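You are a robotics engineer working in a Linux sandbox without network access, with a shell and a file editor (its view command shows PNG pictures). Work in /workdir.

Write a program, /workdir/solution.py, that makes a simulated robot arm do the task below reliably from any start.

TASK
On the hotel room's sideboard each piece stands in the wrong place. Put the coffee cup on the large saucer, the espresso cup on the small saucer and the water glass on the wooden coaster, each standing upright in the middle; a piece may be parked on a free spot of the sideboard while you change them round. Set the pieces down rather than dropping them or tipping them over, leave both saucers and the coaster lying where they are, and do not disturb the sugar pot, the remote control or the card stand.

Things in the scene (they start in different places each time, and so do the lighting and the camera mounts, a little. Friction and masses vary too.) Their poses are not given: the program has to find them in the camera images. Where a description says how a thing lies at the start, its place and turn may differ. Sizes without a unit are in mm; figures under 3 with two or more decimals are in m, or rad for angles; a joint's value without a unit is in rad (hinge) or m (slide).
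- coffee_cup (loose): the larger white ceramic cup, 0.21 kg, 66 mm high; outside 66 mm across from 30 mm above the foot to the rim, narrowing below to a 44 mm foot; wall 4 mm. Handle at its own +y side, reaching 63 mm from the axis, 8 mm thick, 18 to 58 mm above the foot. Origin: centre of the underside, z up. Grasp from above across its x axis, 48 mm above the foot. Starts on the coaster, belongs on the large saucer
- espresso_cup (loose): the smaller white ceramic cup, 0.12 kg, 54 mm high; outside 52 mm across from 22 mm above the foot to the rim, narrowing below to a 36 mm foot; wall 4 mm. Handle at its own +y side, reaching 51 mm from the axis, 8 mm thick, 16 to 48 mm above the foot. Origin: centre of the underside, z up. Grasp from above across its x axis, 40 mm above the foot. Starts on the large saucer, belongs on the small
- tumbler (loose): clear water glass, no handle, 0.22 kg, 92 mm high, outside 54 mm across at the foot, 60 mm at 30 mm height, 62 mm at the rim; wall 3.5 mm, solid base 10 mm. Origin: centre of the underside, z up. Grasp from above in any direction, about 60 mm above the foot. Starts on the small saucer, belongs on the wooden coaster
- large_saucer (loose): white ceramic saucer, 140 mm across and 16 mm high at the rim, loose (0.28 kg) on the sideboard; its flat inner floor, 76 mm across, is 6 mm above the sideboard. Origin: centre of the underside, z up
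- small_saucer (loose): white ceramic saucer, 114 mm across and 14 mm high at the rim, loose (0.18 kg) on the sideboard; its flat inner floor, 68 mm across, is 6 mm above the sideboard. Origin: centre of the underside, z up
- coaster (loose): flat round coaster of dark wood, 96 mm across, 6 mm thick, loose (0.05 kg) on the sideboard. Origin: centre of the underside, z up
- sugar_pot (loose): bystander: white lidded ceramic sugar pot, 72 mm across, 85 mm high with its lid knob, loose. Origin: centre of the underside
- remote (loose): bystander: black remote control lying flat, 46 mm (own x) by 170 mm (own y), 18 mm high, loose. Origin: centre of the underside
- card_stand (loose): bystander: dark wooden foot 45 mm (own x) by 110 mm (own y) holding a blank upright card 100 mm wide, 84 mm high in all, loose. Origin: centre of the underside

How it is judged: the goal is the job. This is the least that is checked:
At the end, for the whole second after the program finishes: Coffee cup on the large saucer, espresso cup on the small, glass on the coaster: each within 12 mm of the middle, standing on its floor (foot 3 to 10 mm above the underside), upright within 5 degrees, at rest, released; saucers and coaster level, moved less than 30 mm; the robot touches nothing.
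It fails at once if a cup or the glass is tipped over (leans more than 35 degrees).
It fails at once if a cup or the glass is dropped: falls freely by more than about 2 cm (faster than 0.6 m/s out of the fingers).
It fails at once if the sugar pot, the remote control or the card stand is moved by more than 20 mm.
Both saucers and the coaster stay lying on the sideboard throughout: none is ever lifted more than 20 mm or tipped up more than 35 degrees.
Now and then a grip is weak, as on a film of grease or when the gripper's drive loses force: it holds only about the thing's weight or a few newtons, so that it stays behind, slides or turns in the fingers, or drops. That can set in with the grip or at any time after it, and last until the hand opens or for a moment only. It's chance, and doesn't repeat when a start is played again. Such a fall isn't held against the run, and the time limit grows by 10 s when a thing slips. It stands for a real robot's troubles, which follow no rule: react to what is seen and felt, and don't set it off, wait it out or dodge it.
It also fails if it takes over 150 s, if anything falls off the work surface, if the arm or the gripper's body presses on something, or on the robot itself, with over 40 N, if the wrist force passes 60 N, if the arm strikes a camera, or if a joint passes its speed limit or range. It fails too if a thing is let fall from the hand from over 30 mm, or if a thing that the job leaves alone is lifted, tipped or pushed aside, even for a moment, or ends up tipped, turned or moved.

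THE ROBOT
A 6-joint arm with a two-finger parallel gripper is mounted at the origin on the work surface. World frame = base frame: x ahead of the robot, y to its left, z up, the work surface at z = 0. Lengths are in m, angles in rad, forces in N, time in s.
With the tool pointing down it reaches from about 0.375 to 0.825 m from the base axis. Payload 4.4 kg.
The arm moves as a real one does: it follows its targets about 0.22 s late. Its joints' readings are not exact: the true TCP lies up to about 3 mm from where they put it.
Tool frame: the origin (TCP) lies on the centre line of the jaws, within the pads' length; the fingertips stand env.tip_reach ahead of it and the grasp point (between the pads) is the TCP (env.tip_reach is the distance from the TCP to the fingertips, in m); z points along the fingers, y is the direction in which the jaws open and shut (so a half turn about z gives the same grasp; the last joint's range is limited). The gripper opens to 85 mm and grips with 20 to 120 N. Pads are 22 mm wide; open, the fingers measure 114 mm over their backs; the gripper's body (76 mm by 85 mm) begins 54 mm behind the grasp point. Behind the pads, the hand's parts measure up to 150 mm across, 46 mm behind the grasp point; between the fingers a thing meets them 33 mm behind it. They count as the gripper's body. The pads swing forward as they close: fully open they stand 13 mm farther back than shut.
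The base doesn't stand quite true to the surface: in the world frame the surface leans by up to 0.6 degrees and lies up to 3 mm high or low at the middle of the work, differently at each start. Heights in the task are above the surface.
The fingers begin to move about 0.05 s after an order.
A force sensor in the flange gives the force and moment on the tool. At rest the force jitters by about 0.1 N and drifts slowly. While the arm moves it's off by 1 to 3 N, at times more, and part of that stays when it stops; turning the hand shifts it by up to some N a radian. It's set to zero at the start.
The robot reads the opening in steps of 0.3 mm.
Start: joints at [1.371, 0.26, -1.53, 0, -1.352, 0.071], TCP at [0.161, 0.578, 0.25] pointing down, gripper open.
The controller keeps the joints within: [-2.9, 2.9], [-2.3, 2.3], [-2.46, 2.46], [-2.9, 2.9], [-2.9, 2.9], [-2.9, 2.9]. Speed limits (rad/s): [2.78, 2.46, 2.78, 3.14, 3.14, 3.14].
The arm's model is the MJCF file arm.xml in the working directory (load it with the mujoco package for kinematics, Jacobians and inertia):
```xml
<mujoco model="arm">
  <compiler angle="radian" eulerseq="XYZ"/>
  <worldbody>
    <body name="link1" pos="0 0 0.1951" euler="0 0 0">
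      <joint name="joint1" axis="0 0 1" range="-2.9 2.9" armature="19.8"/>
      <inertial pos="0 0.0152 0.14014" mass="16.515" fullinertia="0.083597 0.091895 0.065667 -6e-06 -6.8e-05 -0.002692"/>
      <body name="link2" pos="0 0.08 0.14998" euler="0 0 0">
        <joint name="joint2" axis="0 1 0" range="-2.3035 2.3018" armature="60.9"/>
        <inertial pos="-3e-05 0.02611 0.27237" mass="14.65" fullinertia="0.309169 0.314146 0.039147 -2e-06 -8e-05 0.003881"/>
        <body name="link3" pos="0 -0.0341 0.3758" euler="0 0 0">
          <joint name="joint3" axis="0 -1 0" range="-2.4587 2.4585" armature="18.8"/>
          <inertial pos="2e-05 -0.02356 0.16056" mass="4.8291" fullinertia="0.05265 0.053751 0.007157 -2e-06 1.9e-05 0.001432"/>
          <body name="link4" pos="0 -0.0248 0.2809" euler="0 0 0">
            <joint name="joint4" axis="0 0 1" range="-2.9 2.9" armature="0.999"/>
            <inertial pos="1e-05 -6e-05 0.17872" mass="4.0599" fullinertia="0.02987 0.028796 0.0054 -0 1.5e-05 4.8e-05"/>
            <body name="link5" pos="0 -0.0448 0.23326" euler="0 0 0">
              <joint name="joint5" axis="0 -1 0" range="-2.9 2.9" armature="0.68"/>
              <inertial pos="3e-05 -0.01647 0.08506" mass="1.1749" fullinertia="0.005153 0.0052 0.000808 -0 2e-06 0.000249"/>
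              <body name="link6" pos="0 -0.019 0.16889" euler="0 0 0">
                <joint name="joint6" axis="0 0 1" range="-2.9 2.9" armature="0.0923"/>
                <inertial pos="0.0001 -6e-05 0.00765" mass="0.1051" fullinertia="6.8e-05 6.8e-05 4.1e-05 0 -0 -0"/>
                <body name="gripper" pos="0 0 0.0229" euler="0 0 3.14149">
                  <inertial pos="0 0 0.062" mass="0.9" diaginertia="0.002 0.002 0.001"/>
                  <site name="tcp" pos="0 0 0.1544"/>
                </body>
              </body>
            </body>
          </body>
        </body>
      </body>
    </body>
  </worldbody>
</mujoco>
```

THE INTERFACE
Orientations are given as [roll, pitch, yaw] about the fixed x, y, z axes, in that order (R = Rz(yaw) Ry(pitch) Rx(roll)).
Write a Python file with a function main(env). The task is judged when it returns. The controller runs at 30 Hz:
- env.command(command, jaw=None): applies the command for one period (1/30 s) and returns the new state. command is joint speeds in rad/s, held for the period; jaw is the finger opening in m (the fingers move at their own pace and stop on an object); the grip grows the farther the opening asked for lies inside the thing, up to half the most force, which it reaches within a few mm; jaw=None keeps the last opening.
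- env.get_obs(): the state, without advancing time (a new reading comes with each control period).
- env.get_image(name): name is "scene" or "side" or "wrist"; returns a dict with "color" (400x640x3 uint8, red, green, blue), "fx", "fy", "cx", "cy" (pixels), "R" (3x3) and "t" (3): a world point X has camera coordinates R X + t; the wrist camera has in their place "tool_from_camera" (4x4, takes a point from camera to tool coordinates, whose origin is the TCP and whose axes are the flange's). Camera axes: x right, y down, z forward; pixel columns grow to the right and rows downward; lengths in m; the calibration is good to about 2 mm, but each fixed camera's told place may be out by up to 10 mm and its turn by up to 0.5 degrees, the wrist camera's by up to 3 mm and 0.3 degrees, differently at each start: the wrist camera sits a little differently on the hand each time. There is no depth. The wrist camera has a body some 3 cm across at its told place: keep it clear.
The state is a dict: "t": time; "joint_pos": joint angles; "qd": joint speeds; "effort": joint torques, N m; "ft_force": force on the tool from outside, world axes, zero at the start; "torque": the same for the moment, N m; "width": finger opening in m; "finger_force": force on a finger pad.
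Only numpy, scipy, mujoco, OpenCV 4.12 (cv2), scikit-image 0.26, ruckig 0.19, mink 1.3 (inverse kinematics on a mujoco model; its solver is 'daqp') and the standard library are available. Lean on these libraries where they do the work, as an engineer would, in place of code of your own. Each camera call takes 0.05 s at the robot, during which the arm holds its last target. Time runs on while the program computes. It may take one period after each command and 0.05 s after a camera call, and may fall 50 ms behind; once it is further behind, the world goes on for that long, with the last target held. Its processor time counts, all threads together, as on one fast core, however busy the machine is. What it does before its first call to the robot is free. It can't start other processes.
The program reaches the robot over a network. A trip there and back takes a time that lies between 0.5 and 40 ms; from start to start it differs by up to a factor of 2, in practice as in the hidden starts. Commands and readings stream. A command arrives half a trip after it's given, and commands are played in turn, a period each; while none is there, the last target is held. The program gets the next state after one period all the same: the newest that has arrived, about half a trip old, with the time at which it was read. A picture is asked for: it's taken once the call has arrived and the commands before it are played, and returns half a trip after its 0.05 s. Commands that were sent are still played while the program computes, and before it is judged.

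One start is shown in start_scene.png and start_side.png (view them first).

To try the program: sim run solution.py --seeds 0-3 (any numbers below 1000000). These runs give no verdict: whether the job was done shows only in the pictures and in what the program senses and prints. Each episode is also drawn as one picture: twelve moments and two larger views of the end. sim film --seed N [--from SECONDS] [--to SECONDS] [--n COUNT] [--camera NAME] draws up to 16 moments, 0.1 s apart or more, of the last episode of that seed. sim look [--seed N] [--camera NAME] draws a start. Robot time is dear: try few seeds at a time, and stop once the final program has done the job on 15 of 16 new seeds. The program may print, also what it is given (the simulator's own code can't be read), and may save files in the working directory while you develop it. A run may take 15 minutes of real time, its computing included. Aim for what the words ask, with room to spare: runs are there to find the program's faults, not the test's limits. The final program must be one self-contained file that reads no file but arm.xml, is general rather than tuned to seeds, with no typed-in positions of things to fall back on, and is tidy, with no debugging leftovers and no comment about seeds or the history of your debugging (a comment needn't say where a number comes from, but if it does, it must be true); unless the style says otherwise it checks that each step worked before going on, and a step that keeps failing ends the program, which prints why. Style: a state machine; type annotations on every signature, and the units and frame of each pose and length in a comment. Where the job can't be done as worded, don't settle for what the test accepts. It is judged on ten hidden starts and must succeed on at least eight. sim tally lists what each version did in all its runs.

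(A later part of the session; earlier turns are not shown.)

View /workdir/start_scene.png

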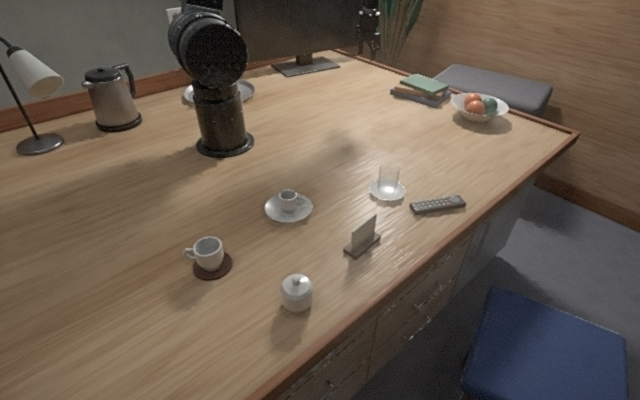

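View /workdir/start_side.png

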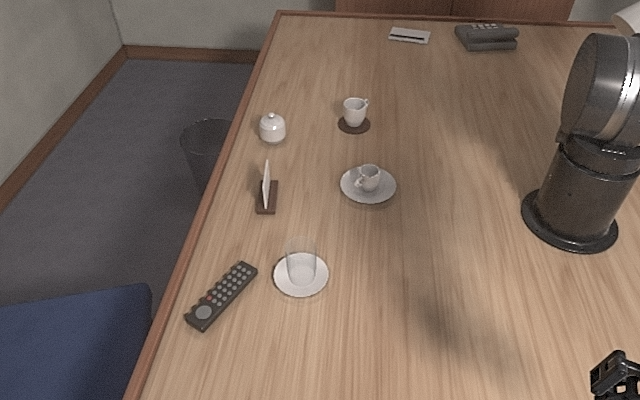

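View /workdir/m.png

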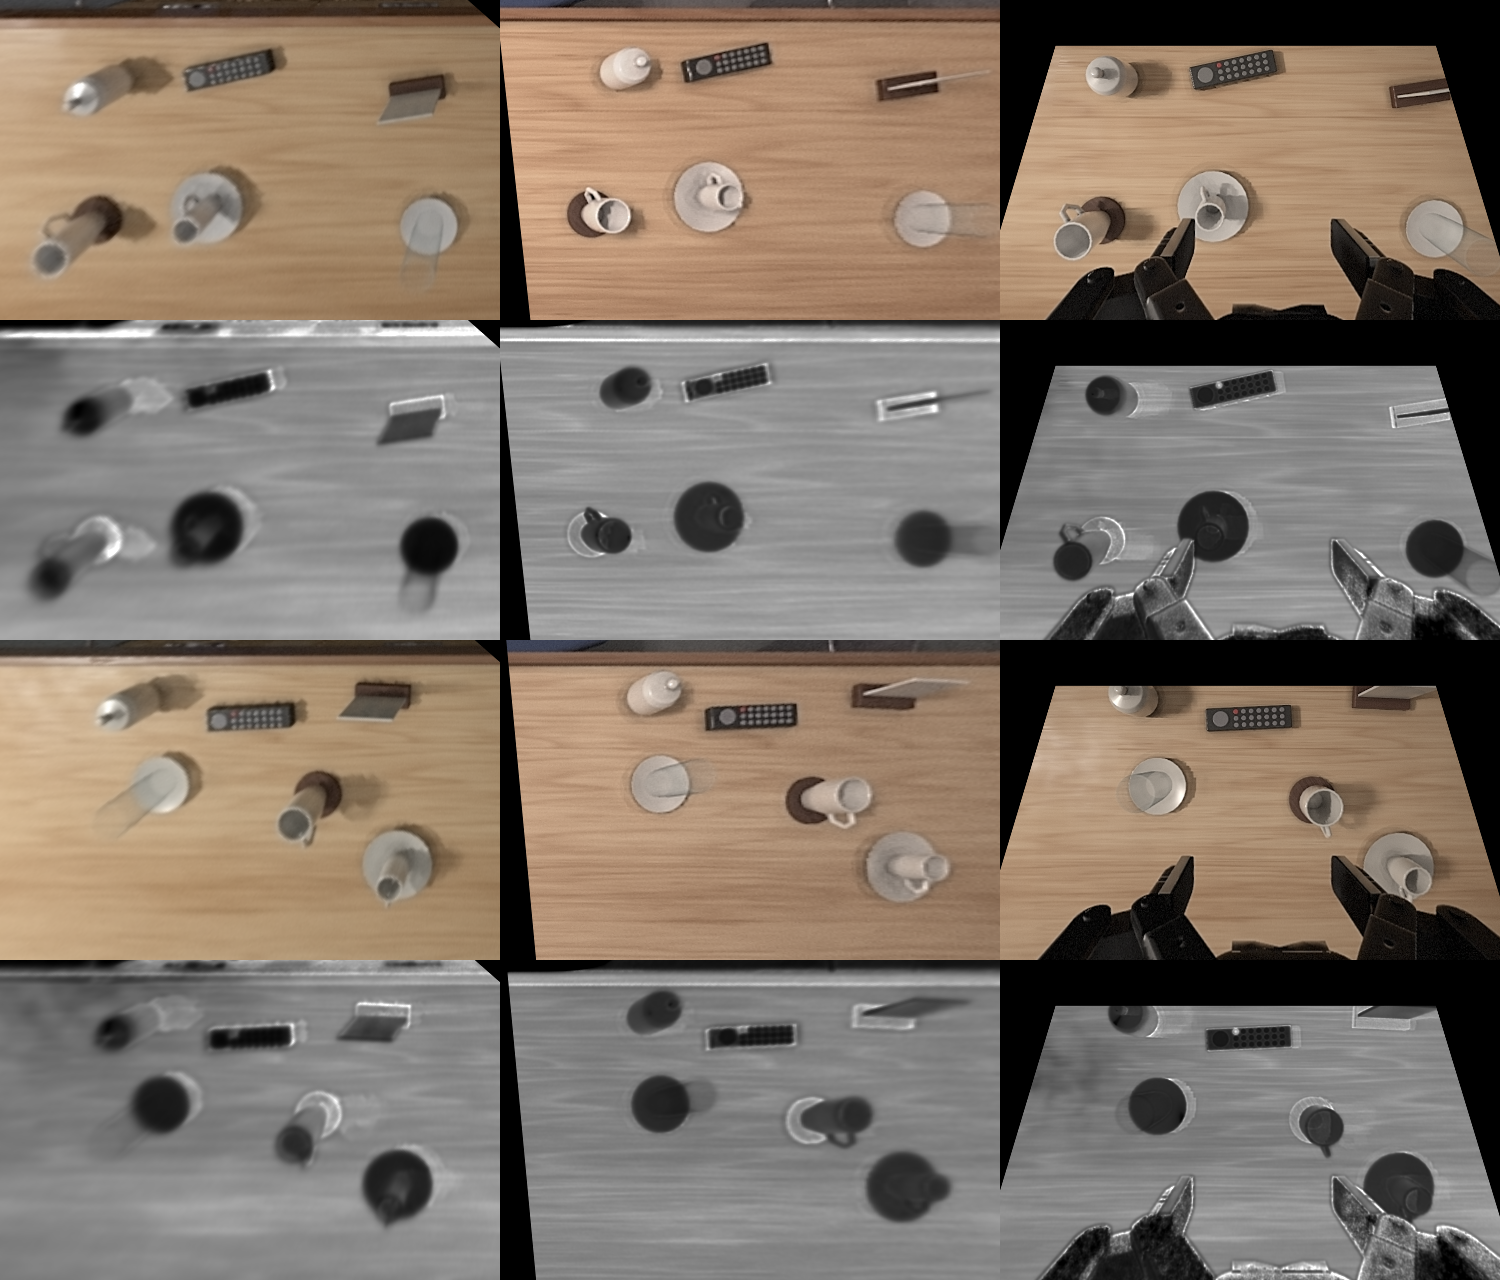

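```bash
cd /workdir; cat > dev/p1.py <<'E'
import pickle,cv2,numpy as np,time
np.set_printoptions(precision=4,suppress=True,linewidth=200)
class View:
    def __init__(s,im,sigma=1.0):
        K=np.array([[im['fx'],0,im['cx']],[0,im['fy'],im['cy']],[0,0,1]])
        W=im['T']@im['tool_from_camera']; s.eye=W[:3,3]; s.P=K@np.linalg.inv(W)[:3]; s.im=im['color']
        c=cv2.GaussianBlur(im['color'].astype(np.float32),(0,0),sigma)+4
        s.ch=np.log(c[...,0]/c[...,2]); s.l=np.log(c.mean(2))
        g=lambda a:(cv2.Sobel(a,cv2.CV_32F,1,0)+1j*cv2.Sobel(a,cv2.CV_32F,0,1))/8
        gl=g(s.l)/0.04; gc=g(s.ch)/0.015
        m=np.sqrt(abs(gl)**2+abs(gc)**2)+1e-6
        s.E=(gl**2+gc**2)/(m*(m+1))
    def px(s,X):
        h=X@s.P[:,:3].T+s.P[:,3]; return (h[...,0]+1j*h[...,1])/h[...,2]
def ring(r,z,n=48):
    a=np.arange(n)*2*np.pi/n
    return np.c_[r*np.cos(a),r*np.sin(a),np.full(n,z)],np.c_[-np.sin(a),np.cos(a),0*a]
def score(views,rings,C):
    pts=np.vstack([ring(*r)[0] for r in rings]); tan=np.vstack([ring(*r)[1] for r in rings])
    tot=0;cnt=0
    for v in views:
        X=C[:,None]+pts; p=v.px(X); t=v.px(X+1e-3*tan)-p; t/=abs(t)
        u=np.rint(p.real).astype(int); w=np.rint(p.imag).astype(int)
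        ok=(u>1)&(u<638)&(w>1)&((w<250)|((w<335)&(u>265)&(u<415)))
        e=v.E[np.clip(w,0,399),np.clip(u,0,639)]
        tot=tot+(-(e*np.conj(t*t)).real*ok).sum(1); cnt=cnt+ok.sum(1)
    return tot/np.maximum(cnt,len(pts))
def grid(c,h,st):
    ax=[c[i]+np.arange(-h[i],h[i]+1e-9,st[i]) for i in range(3)]
    return np.stack(np.meshgrid(*ax,indexing='ij'),-1).reshape(-1,3)
M={'L':[(.07,.016)],'S':[(.057,.014)],'C':[(.048,.006)],'cof':[(.033,.072),(.029,.072)],'esp':[(.026,.060),(.022,.060)],'gl':[(.031,.098),(.027,.006)]}
if __name__=='__main__':
  for s in (1,2,3,4):
    D=pickle.load(open(f'data/s{s}.pkl','rb'))
    V=[View(i,1.5) for i in D['w'][:3]]; V2=[View(i,.8) for i in D['w']]
    G=grid((.6,0,0),(.2,.45,0),(.003,.003,1))
    for k,r in M.items():
        t0=time.time(); sc=score(V,r,G); b=G[sc.argmax()]; far=np.linalg.norm(G-b,axis=1)>.04; t1=time.time()-t0
        G2=grid(b,(.005,.005,.01),(.001,.001,.002)); s2=score(V2,r,G2)
        print(s,k,b,'%.2f second %.2f'%(sc.max(),sc[far].max()),G2[s2.argmax()],'%.2f'%s2.max(),'%.2f'%t1)
E
python dev/p1.py
```

```text
1 L [ 0.58  -0.243  0.   ] 0.77 second 0.50 [ 0.579 -0.243  0.002] 0.83 0.71
1 S [0.46  0.297 0.   ] 0.79 second 0.36 [0.459 0.298 0.   ] 0.84 0.48
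1 C [0.466 0.303 0.   ] 0.52 second 0.49 [0.469 0.298 0.006] 0.48 0.46
1 cof [0.538 0.108 0.   ] 0.67 second 0.52 [0.539 0.109 0.   ] 0.72 1.17
1 esp [ 0.577 -0.243  0.   ] 0.47 second 0.39 [ 0.579 -0.242  0.002] 0.56 0.91
1 gl [0.484 0.291 0.   ] 0.28 second 0.25 [0.487 0.291 0.002] 0.29 1.03
2 L [0.49  0.072 0.   ] 0.82 second 0.41 [0.491 0.074 0.   ] 0.86 0.45
2 S [ 0.445 -0.363  0.   ] 0.63 second 0.46 [ 0.446 -0.364  0.   ] 0.67 0.45
2 C [0.457 0.303 0.   ] 0.68 second 0.47 [ 0.456  0.304 -0.006] 0.77 0.45
2 cof [0.739 0.252 0.   ] 0.56 second 0.37 [ 0.741  0.257 -0.008] 0.54 1.12
2 esp [0.49  0.072 0.   ] 0.51 second 0.36 [0.492 0.074 0.002] 0.65 1.00
2 gl [0.478 0.285 0.   ] 0.35 second 0.25 [ 0.476  0.29  -0.004] 0.42 0.89
3 L [ 0.448 -0.294  0.   ] 0.81 second 0.33 [ 0.447 -0.293 -0.002] 0.87 0.45
3 S [0.61  0.183 0.   ] 0.75 second 0.46 [0.609 0.185 0.   ] 0.81 0.46
3 C [ 0.58  -0.126  0.   ] 0.54 second 0.41 [ 0.58  -0.126 -0.004] 0.58 0.45
3 cof [ 0.583 -0.126  0.   ] 0.67 second 0.48 [ 0.582 -0.123  0.   ] 0.71 1.09
3 esp [ 0.448 -0.294  0.   ] 0.47 second 0.32 [ 0.445 -0.294 -0.006] 0.62 1.09
3 gl [0.61  0.183 0.   ] 0.35 second 0.34 [0.611 0.183 0.002] 0.46 0.91
4 L [ 0.562 -0.036  0.   ] 0.80 second 0.38 [ 0.563 -0.035  0.002] 0.83 0.50
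4 S [ 0.529 -0.297  0.   ] 0.77 second 0.36 [ 0.529 -0.294  0.004] 0.84 0.46
4 C [0.637 0.168 0.   ] 0.50 second 0.34 [ 0.637  0.17  -0.002] 0.54 0.46
4 cof [0.637 0.171 0.   ] 0.73 second 0.43 [0.637 0.171 0.   ] 0.76 1.04
4 esp [ 0.565 -0.036  0.   ] 0.49 second 0.42 [ 0.566 -0.035  0.002] 0.61 0.89
4 gl [0.64  0.174 0.   ] 0.34 second 0.26 [ 0.639  0.174 -0.008] 0.32 1.02
```

```bash
cd /workdir; cat > dev/p2.py <<'E'
import pickle,cv2,numpy as np,time,sys
sys.path.insert(0,'dev')
from p1 import View
CELL=.004; X0,Y0=.28,-.56; NX,NY=150,280
def maps(V):
    A=np.array([[0,CELL,X0],[CELL,0,Y0],[0,0,.01],[0,0,1]])
    seen=np.zeros((400,640),np.float32); seen[:245]=1; seen[:335,270:410]=1
    pale=[];dark=[];ok=[]
    for v in V:
        w=lambda a:cv2.warpPerspective(a,v.P@A,(NY,NX),flags=cv2.WARP_INVERSE_MAP|cv2.INTER_LINEAR)
        o=w(seen)>.99; c=w(v.ch); l=w(v.l)
        pale.append(np.where(o,c/np.median(c[o]),np.nan)); dark.append(np.where(o,np.exp(l-np.median(l[o])),np.nan))
    return np.array(pale),np.array(dark)
if __name__=='__main__':
  rows=[]
  for s in (1,2,3,4):
    D=pickle.load(open(f'data/s{s}.pkl','rb'))
    V=[View(i,1.) for i in D['w'][:3]]
    p,d=maps(V)
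    th=np.where(np.isnan(p),np.nan,(p<.65)|(d<.5))
    r=np.hstack([np.nanmedian(p,0)*.7,np.nanmedian(d,0)*.7,np.nanmean(th,0)])
    rows.append(np.nan_to_num(r,nan=.3))
  cv2.imwrite('m.png',cv2.resize(np.clip(np.vstack(rows)*255,0,255).astype(np.uint8),None,fx=1.8,fy=1.8))
E
python dev/p2.py 2>/dev/null
```

View /workdir/m.png

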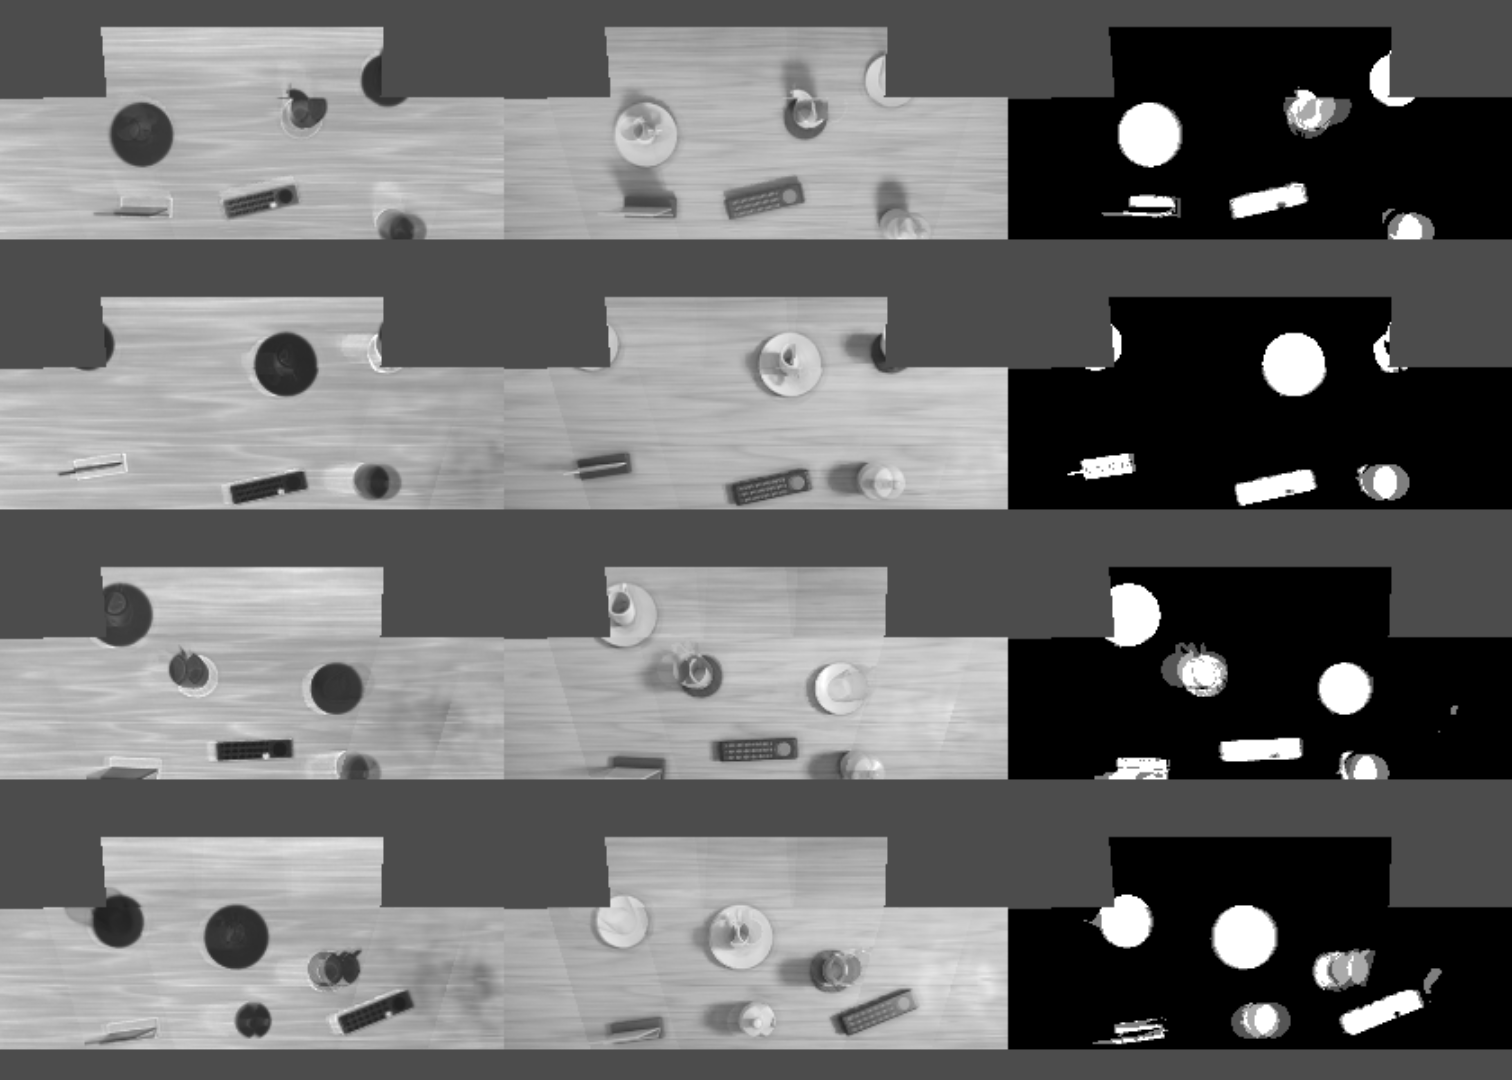

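```bash
cd /workdir; cat > dev/p3.py <<'E'
import pickle,cv2,numpy as np,time
np.set_printoptions(precision=4,suppress=True,linewidth=200)
class View:
    def __init__(s,im,sigma=1.0):
        K=np.array([[im['fx'],0,im['cx']],[0,im['fy'],im['cy']],[0,0,1]])
        W=im['T']@im['tool_from_camera']; s.eye=W[:3,3]; s.P=K@np.linalg.inv(W)[:3]; s.im=im['color']
        c=cv2.GaussianBlur(im['color'].astype(np.float32),(0,0),sigma)+4
        s.ch=np.log(c[...,0]/c[...,2]); s.l=np.log(c.mean(2))
        g=lambda a:(cv2.Sobel(a,cv2.CV_32F,1,0)+1j*cv2.Sobel(a,cv2.CV_32F,0,1))/8
        gl=g(s.l)/0.04; gc=g(s.ch)/0.015
        m=np.sqrt(abs(gl)**2+abs(gc)**2)+1e-6
        s.F={'any':(gl**2+gc**2)/(m*(m+1)),'pale':gc/(abs(gc)+1),'dark':gl/(abs(gl)+1)}
    def px(s,X):
        h=X@s.P[:,:3].T+s.P[:,3]; return (h[...,0]+1j*h[...,1])/h[...,2]
def ring(r,z,n=48):
    a=np.arange(n)*2*np.pi/n
    return np.c_[r*np.cos(a),r*np.sin(a),np.full(n,z)],np.c_[-np.sin(a),np.cos(a),0*a]
def score(views,rings,C,n=48):
  out=0
  for r,z,kind in rings:
    pts,tan=ring(r,z,n)
    tot=0;cnt=0
    for v in views:
        X=C[:,None]+pts; p=v.px(X); t=v.px(X+1e-3*tan)-p; t*=1j/abs(t)
        u=np.rint(p.real).astype(int); w=np.rint(p.imag).astype(int)
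        ok=(u>1)&(u<638)&(w>1)&((w<245)|((w<335)&(u>270)&(u<410)))
        e=v.F[kind][np.clip(w,0,399),np.clip(u,0,639)]
        tot=tot+((e*np.conj(t*t if kind=='any' else t)).real*ok).sum(1); cnt=cnt+ok.sum(1)
    out=out+tot/np.maximum(cnt,len(pts))
  return out/len(rings)
def grid(c,h,st):
    ax=[c[i]+np.arange(-h[i],h[i]+1e-9,st[i]) for i in range(3)]
    return np.stack(np.meshgrid(*ax,indexing='ij'),-1).reshape(-1,3)
M={'L':[(.07,.016,'pale')],'S':[(.057,.014,'pale')],'C':[(.048,.006,'dark'),(.033,.072,'pale')]}
def detect(ims):
    V=[View(i,1.5) for i in ims]; G=grid((.55,0,0),(.22,.48,0),(.004,.004,1)); res={}
    for k,r in M.items():
        t0=time.time(); sc=score(V,r,G,24); b=G[sc.argmax()]; far=np.linalg.norm(G-b,axis=1)>.04
        print(k,b,'%.2f second %.2f'%(sc.max(),sc[far].max()),'%.2f'%(time.time()-t0)); res[k]=b
    return res
E
python - <<'E'
import sys; sys.path.insert(0,'dev')
from p3 import *
for s in (1,2,3,4): detect(pickle.load(open(f'data/s{s}.pkl','rb'))['w'][:3])
E
cat dev/core.py dev/p3.py > dev/survey.py; cat >> dev/survey.py <<'E'
def main(env):
    a=Arm(env); D={'w':[]}
    for az in (0.5,0,-0.5):
        a.move((0.55*np.cos(az),0.55*np.sin(az),0.42,az),.5,1.2); a.wait(0.5); D['w'].append(a.snap())
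    r=detect(D['w']); D['r']=r
    for k in sorted(r,key=lambda k:r[k][1]):
        p=r[k]; az=np.arctan2(p[1],p[0]); c,s=np.cos(az),np.sin(az)
        a.move((p[0]-.0726*c,p[1]-.0726*s,.15,az),.5,1.2); a.wait(0.5); D[k]=[a.snap()]
        a.move((p[0],p[1],.15,az+.6)); a.wait(0.5); D[k].append(a.snap())
    import glob
    pickle.dump(D,open('data/c_%d.pkl'%(r['L'][0]*1e6+r['S'][1]*1e3),'wb'))
    print(int(r['L'][0]*1e6+r['S'][1]*1e3))
E
```

```text
L [ 0.578 -0.244  0.   ] 0.77 second 0.41 0.23
S [0.458 0.296 0.   ] 0.76 second 0.31 0.17
C [0.538 0.108 0.   ] 0.62 second 0.25 0.31
L [0.49  0.072 0.   ] 0.81 second 0.31 0.15
S [ 0.45  -0.364  0.   ] 0.46 second 0.40 0.15
C [0.462 0.3   0.   ] 0.39 second 0.38 0.30
L [ 0.45  -0.292  0.   ] 0.77 second 0.26 0.15
S [0.61  0.184 0.   ] 0.76 second 0.49 0.16
C [ 0.582 -0.124  0.   ] 0.61 second 0.26 0.33
L [ 0.562 -0.036  0.   ] 0.79 second 0.40 0.16
S [ 0.526 -0.296  0.   ] 0.72 second 0.29 0.15
C [0.638 0.168 0.   ] 0.50 second 0.25 0.30
```

```bash
cd /workdir; sim run dev/survey.py --seeds 5-9 2>&1 | grep -v peaks; ls data
```

```text
seed 5: ran (17.88 s, 0.72 s of it while the program computed)
  printed:
    L [0.55  0.308 0.   ] 0.78 second 0.29 0.24
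    S [0.55  0.132 0.   ] 0.77 second 0.32 0.20
    C [ 0.47  -0.296  0.   ] 0.60 second 0.38 0.32
    550132
seed 6: ran (17.81 s, 0.72 s of it while the program computed)
  printed:
    L [0.47  0.172 0.   ] 0.75 second 0.39 0.24
    S [ 0.438 -0.072  0.   ] 0.78 second 0.31 0.17
    C [ 0.646 -0.192  0.   ] 0.56 second 0.31 0.34
    469928
seed 7: ran (17.66 s, 0.63 s of it while the program computed)
  printed:
    L [0.658 0.244 0.   ] 0.76 second 0.38 0.18
    S [ 0.394 -0.264  0.   ] 0.81 second 0.28 0.15
    C [0.45  0.048 0.   ] 0.66 second 0.34 0.29
    657736
seed 8: ran (17.87 s, 0.62 s of it while the program computed)
  printed:
    L [0.45 0.08 0.  ] 0.80 second 0.31 0.22
    S [0.478 0.292 0.   ] 0.79 second 0.40 0.15
    C [ 0.574 -0.348  0.   ] 0.66 second 0.39 0.38
    450292
seed 9: ran (17.86 s, 0.63 s of it while the program computed)
  printed:
    L [0.53  0.312 0.   ] 0.77 second 0.37 0.22
    S [ 0.582 -0.288  0.   ] 0.75 second 0.31 0.16
    C [ 0.542 -0.1    0.   ] 0.59 second 0.29 0.29
    529712
seed 5 drawn, picture: /workdir/pics/film_10_5.png
seed 6 drawn, picture: /workdir/pics/film_10_6.png
seed 7 drawn, picture: /workdir/pics/film_10_7.png
seed 8 drawn, picture: /workdir/pics/film_10_8.png
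seed 9 drawn, picture: /workdir/pics/film_10_9.png
5 run
c_450292.pkl
c_469928.pkl
c_529712.pkl
c_550132.pkl
c_657736.pkl
cal.pkl
s1.pkl
s2.pkl
s3.pkl
s4.pkl
```

```bash
cd /workdir/data; mv c_550132.pkl c5.pkl; mv c_469928.pkl c6.pkl; mv c_657736.pkl c7.pkl; mv c_450292.pkl c8.pkl; mv c_529712.pkl c9.pkl; cd ..
python - <<'E'
import pickle,cv2,numpy as np
rows=[]
for s in range(5,10):
    D=pickle.load(open(f'data/c{s}.pkl','rb'))
    rows.append(np.hstack([np.hstack([D[k][0]['color'][0:260,190:470],D[k][1]['color'][90:350,190:470]]) for k in 'LSC'])[...,::-1])
cv2.imwrite('m.png',np.vstack(rows))
D=pickle.load(open(f'data/c7.pkl','rb'));D2=pickle.load(open(f'data/c6.pkl','rb'))
cv2.imwrite('m1.png',np.vstack([np.hstack([i['color'][...,::-1] for i in d['w']]) for d in (D,D2)]))
E
```

View /workdir/m.png

View /workdir/m1.png

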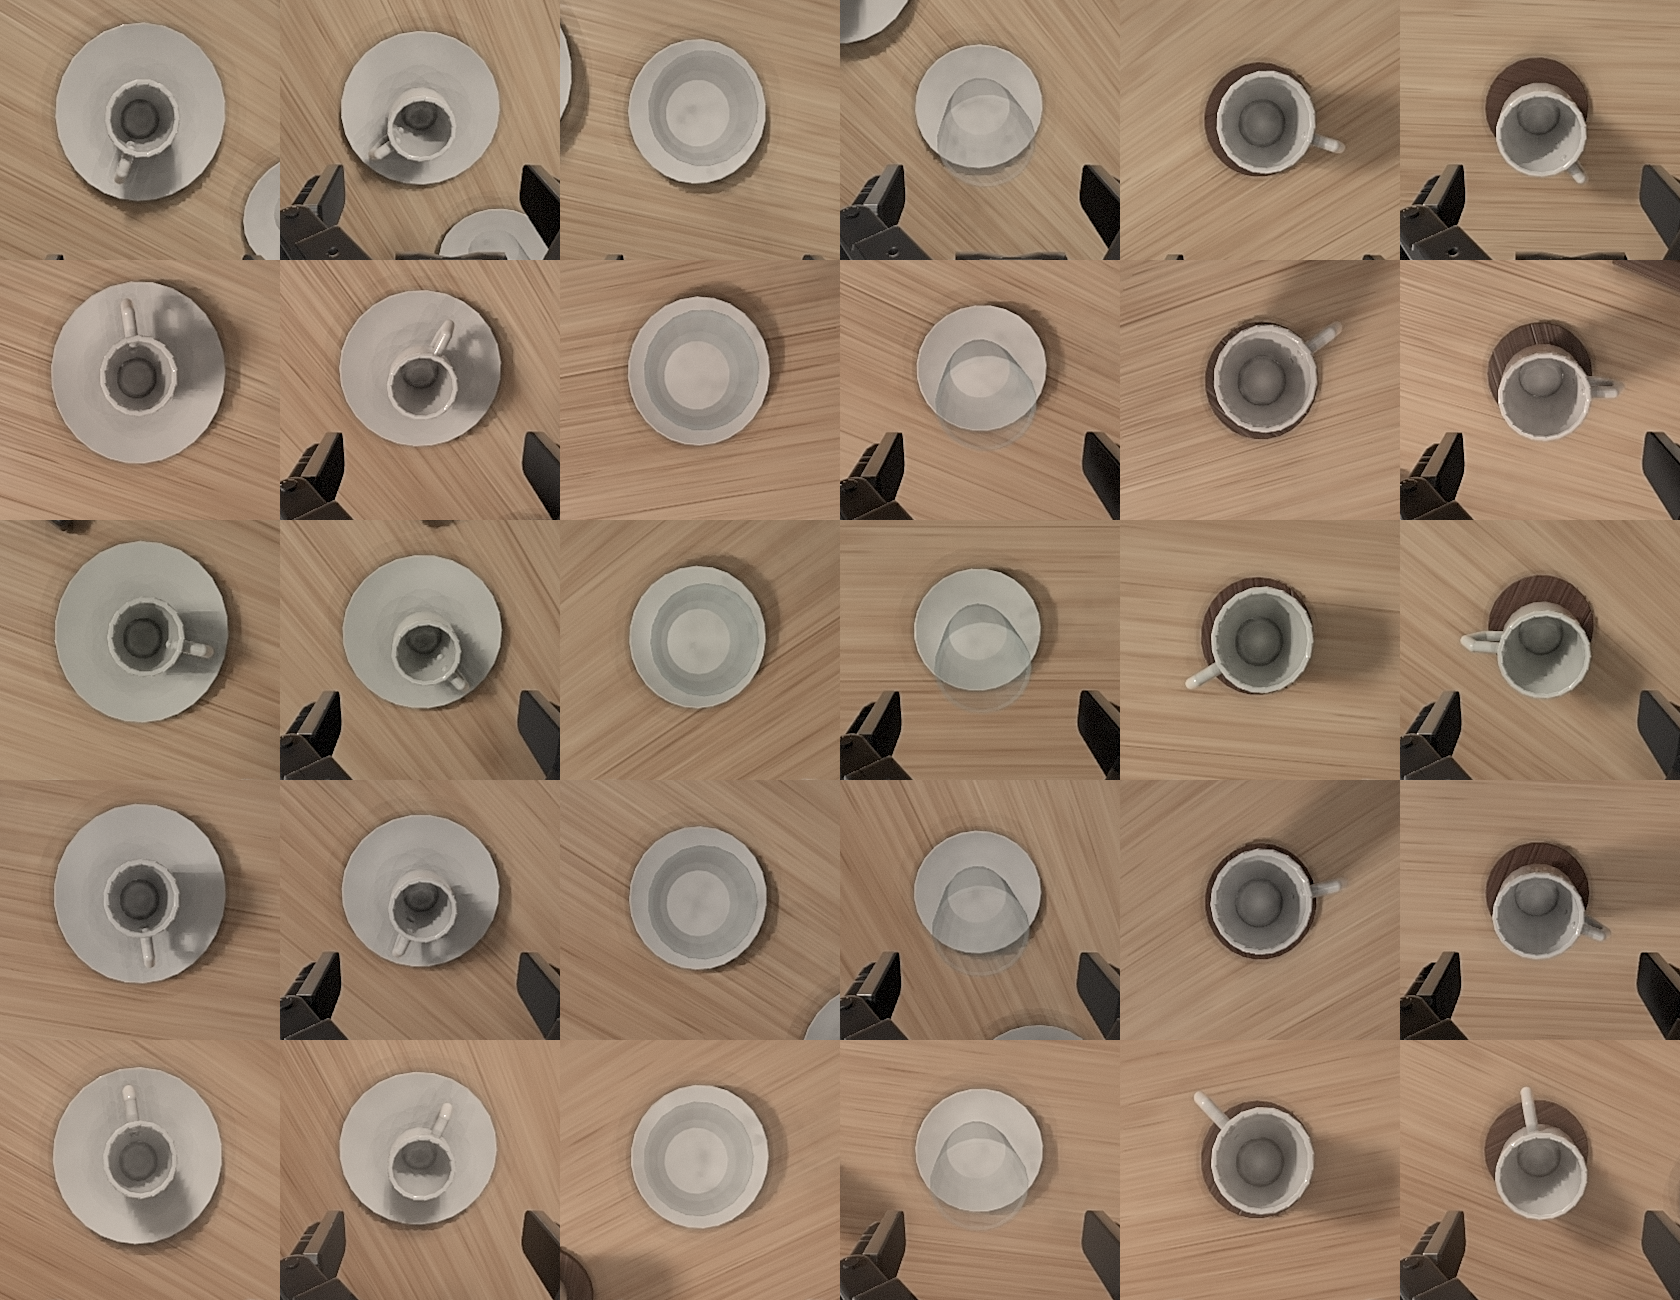

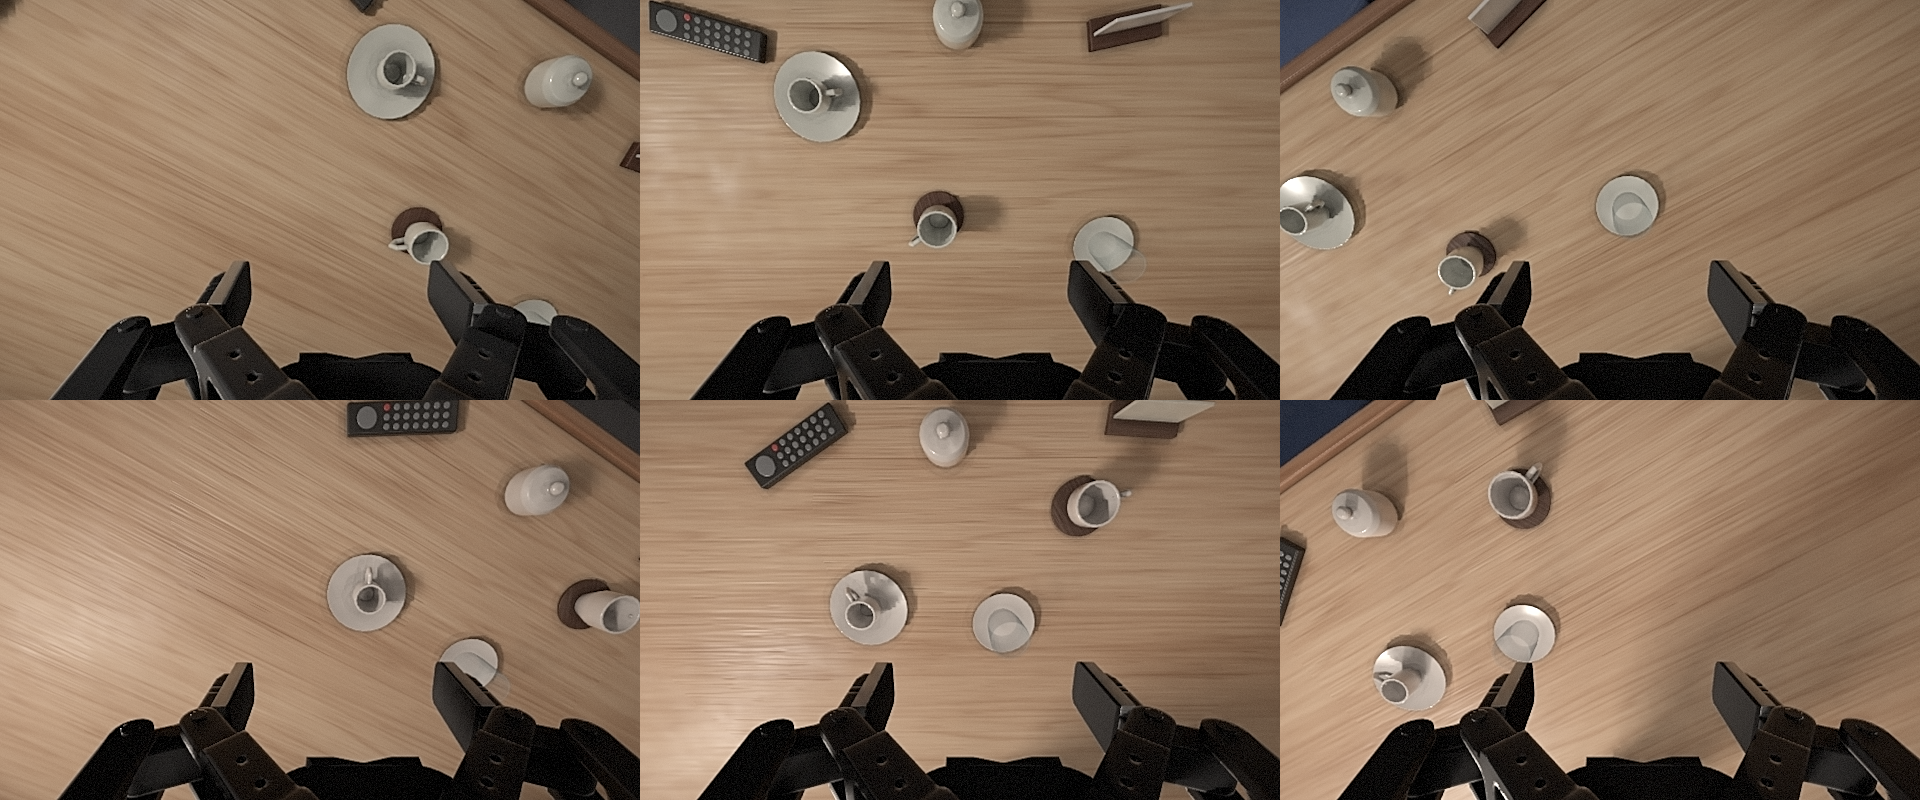

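```bash
cd /workdir; cat > dev/p4.py <<'E'
import sys; sys.path.insert(0,'dev')
from p3 import *
MM={'L':[(.07,.016,'pale')],'S':[(.057,.014,'pale')],'C':[(.048,.006,'dark')],
 'cof':[(.033,.072,'any'),(.029,.072,'any')],'esp':[(.026,.060,'any'),(.022,.060,'any')],'gl':[(.031,.098,'any'),(.027,.006,'any')]}
def fit(V,r,b):
    G=grid(b,(.03,.03,.008),(.0015,.0015,.004)); sc=score(V,r,G,32); b=G[sc.argmax()]; far=np.linalg.norm((G-b)[:,:2],axis=1)>.008; sec=sc[far].max()
    G=grid(b,(.002,.002,.008),(.0005,.0005,.001)); sc=score(V,r,G,96); return G[sc.argmax()],sc.max(),sec
def handle(V,c,R,reach,top):
    a=np.radians(np.arange(0,360,2.)); d=np.c_[np.cos(a),np.sin(a),0*a]; n=np.c_[-np.sin(a),np.cos(a),0*a]
    rr=np.linspace(R+.006,reach-.004,12); out=[]
    for side in (-1,1):
      best=[]
      for hw in (.004,):
        X=c+[0,0,top]+rr[None,:,None]*d[:,None]+side*hw*n[:,None]
        t=0
        for v in V:
            p=v.px(X); q=v.px(X+1e-3*d[:,None])-p; q*=1j/abs(q)
            e=v.F['any'][np.rint(p.imag).astype(int),np.rint(p.real).astype(int)]
            t=t+(e*np.conj(q*q)).real.mean(1)/len(V)
      out.append(t)
    sc=np.minimum(*out)*.5+np.mean(out,0)*.5; i=sc.argmax(); far=abs((a-a[i]+np.pi)%(2*np.pi)-np.pi)>.4
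    return a[i],sc[i],sc[far].max()
if __name__=='__main__':
  rows=[]
  for s in range(5,10):
    D=pickle.load(open(f'data/c{s}.pkl','rb')); row=[]
    for k,pc in zip('LSC',('esp','gl','cof')):
        V=[View(i,.8) for i in D[k]]
        for kk in (k,pc):
            print(s,kk,end=' ')
            for vs in (V[:1],V[1:],V):
                b,sc,sec=fit(vs,MM[kk],D['r'][k]); print(np.round((b-D['r'][k])*1000,1),'%.2f/%.2f'%(sc,sec),end='   ')
            print()
        b,_,_=fit(V[:1],MM[pc],D['r'][k]); im=V[0].im.copy()
        for r,z,_ in MM[pc]:
            for p in V[0].px(b+ring(r,z,24)[0]): cv2.circle(im,(int(round(p.real)),int(round(p.imag))),1,(255,0,0),-1)
        if pc!='gl':
            g=dict(esp=(.026,.051,.048),cof=(.033,.063,.058))[pc]
            a,sc,sec=handle(V[:1],b,*g); print('   handle %.0f %.2f/%.2f'%(np.degrees(a),sc,sec))
            p=V[0].px(b+[g[1]*np.cos(a),g[1]*np.sin(a),g[2]]); cv2.circle(im,(int(p.real),int(p.imag)),2,(0,0,255),-1)
        row.append(im[0:230,200:450,::-1])
    rows.append(np.vstack(row))
  cv2.imwrite('m.png',cv2.resize(np.hstack(rows),None,fx=1.4,fy=1.4))
E
python dev/p4.py
```

View /workdir/m.png

```text
5 L [0.5 1.  1. ] 0.85/0.24   [0.5 2.  1. ] 0.84/0.26   [0.5 1.  0. ] 0.84/0.20   
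5 esp [ 0.5  0.5 -4. ] 0.64/0.31   [-0.5  1.5 -2. ] 0.63/0.36   [ 0.  1. -3.] 0.62/0.30   
   handle 188 0.51/0.05
5 S [ 2.5  4.  -1. ] 0.85/0.23   [ 1.5  4.5 -1. ] 0.81/0.32   [ 2.   4.5 -1. ] 0.82/0.24   
5 gl [ 4.  3. -2.] 0.56/0.24   [ 3.   3.5 -4. ] 0.53/0.22   [ 4.   3.5 -2. ] 0.51/0.19   
5 C [-0.5  0.   2. ] 0.62/0.37   [ 1.5  3.  -8. ] 0.60/0.36   [ 1.  3. -6.] 0.46/0.30   
5 cof [-1.5  1.  -5. ] 0.78/0.51   [-1.  2. -5.] 0.76/0.58   [-1.5  1.5 -6. ] 0.73/0.49   
   handle 222 0.63/0.43
6 L [1. 3. 5.] 0.86/0.25   [1.  2.5 6. ] 0.84/0.38   [1. 3. 6.] 0.85/0.29   
6 esp [2. 5. 2.] 0.63/0.30   [1.5 3.  1. ] 0.65/0.30   [2.  4.5 4. ] 0.62/0.33   
   handle 30 0.54/0.17
6 S [3. 2. 5.] 0.88/0.25   [3.5 1.5 5. ] 0.85/0.36   [3.5 2.  5. ] 0.86/0.28   
6 gl [3.5 3.  3. ] 0.55/0.26   [3.5 2.5 4. ] 0.56/0.21   [3.5 3.  3. ] 0.55/0.21   
6 C [-2. -1.  4.] 0.73/0.32   [-1.5  0.   2. ] 0.52/0.30   [-1.5 -0.5  3. ] 0.60/0.27   
6 cof [0.  0.5 4. ] 0.75/0.52   [0.5 0.  5. ] 0.75/0.47   [0. 0. 4.] 0.74/0.45   
   handle 288 0.68/0.28
7 L [1.5 0.5 5. ] 0.86/0.21   [ 1. -1.  5.] 0.85/0.40   [1.5 0.  6. ] 0.85/0.27   
7 esp [3. 0. 2.] 0.61/0.31   [ 1.5 -2.   2. ] 0.64/0.40   [ 2.  -0.5  5. ] 0.58/0.35   
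   handle 278 0.62/0.11
7 S [ 2.   3.5 -1. ] 0.88/0.30   [ 1.  3. -1.] 0.85/0.31   [ 1.5  3.5 -1. ] 0.86/0.25   
7 gl [ 1.  2. -3.] 0.57/0.24   [-0.5  2.  -3. ] 0.57/0.21   [ 0.5  2.5 -1. ] 0.53/0.20   
7 C [2.  1.5 5. ] 0.62/0.33   [ 2.  2. -4.] 0.52/0.32   [1.5 2.  5. ] 0.54/0.28   
7 cof [0. 2. 1.] 0.77/0.42   [-0.5  0.5  1. ] 0.75/0.49   [0.  1.5 2. ] 0.72/0.40   
   handle 126 0.75/0.26
8 L [-0.5  1.   1. ] 0.87/0.22   [-1.  -0.5  0. ] 0.86/0.30   [-1.   0.5  1. ] 0.86/0.25   
8 esp [ 0.   1.5 -3. ] 0.60/0.29   [-1.5 -0.5 -4. ] 0.63/0.32   [0.  1.5 1. ] 0.57/0.31   
   handle 200 0.57/0.19
8 S [-2.5  1.5  1. ] 0.87/0.26   [-2.  1.  2.] 0.83/0.34   [-2.5  1.5  2. ] 0.84/0.27   
8 gl [-3.  1. -1.] 0.60/0.24   [-3.5 -0.5 -1. ] 0.54/0.21   [-3.   0.5  1. ] 0.52/0.20   
8 C [-1.5  2.  -3. ] 0.86/0.33   [-2.5  2.  -2. ] 0.59/0.33   [-2.  2. -3.] 0.72/0.27   
8 cof [0.5 4.  1. ] 0.76/0.47   [-0.5  3.5  1. ] 0.76/0.50   [0. 4. 2.] 0.76/0.43   
   handle 252 0.65/0.17
9 L [-2.   1.5 -1. ] 0.84/0.29   [-1.5  2.   0. ] 0.83/0.31   [-2.   1.5 -1. ] 0.84/0.26   
9 esp [-0.5  1.5 -5. ] 0.61/0.28   [-0.5  1.  -4. ] 0.57/0.35   [-0.5  1.5 -2. ] 0.58/0.27   
   handle 40 0.41/0.08
9 S [1.  1.5 1. ] 0.85/0.25   [1.5 1.5 2. ] 0.81/0.35   [1.  1.5 1. ] 0.83/0.28   
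9 gl [2.  4.5 0. ] 0.50/0.21   [2.  4.5 0. ] 0.51/0.20   [2.  4.5 0. ] 0.50/0.19   
9 C [-2.5  2.   4. ] 0.60/0.32   [-1.5  3.5 -2. ] 0.53/0.31   [-2.5  2.   4. ] 0.50/0.26   
9 cof [-2.  2.  0.] 0.76/0.44   [-1.5  2.   0. ] 0.76/0.45   [-1.5  2.   0. ] 0.76/0.44   
   handle 34 0.72/0.15
```

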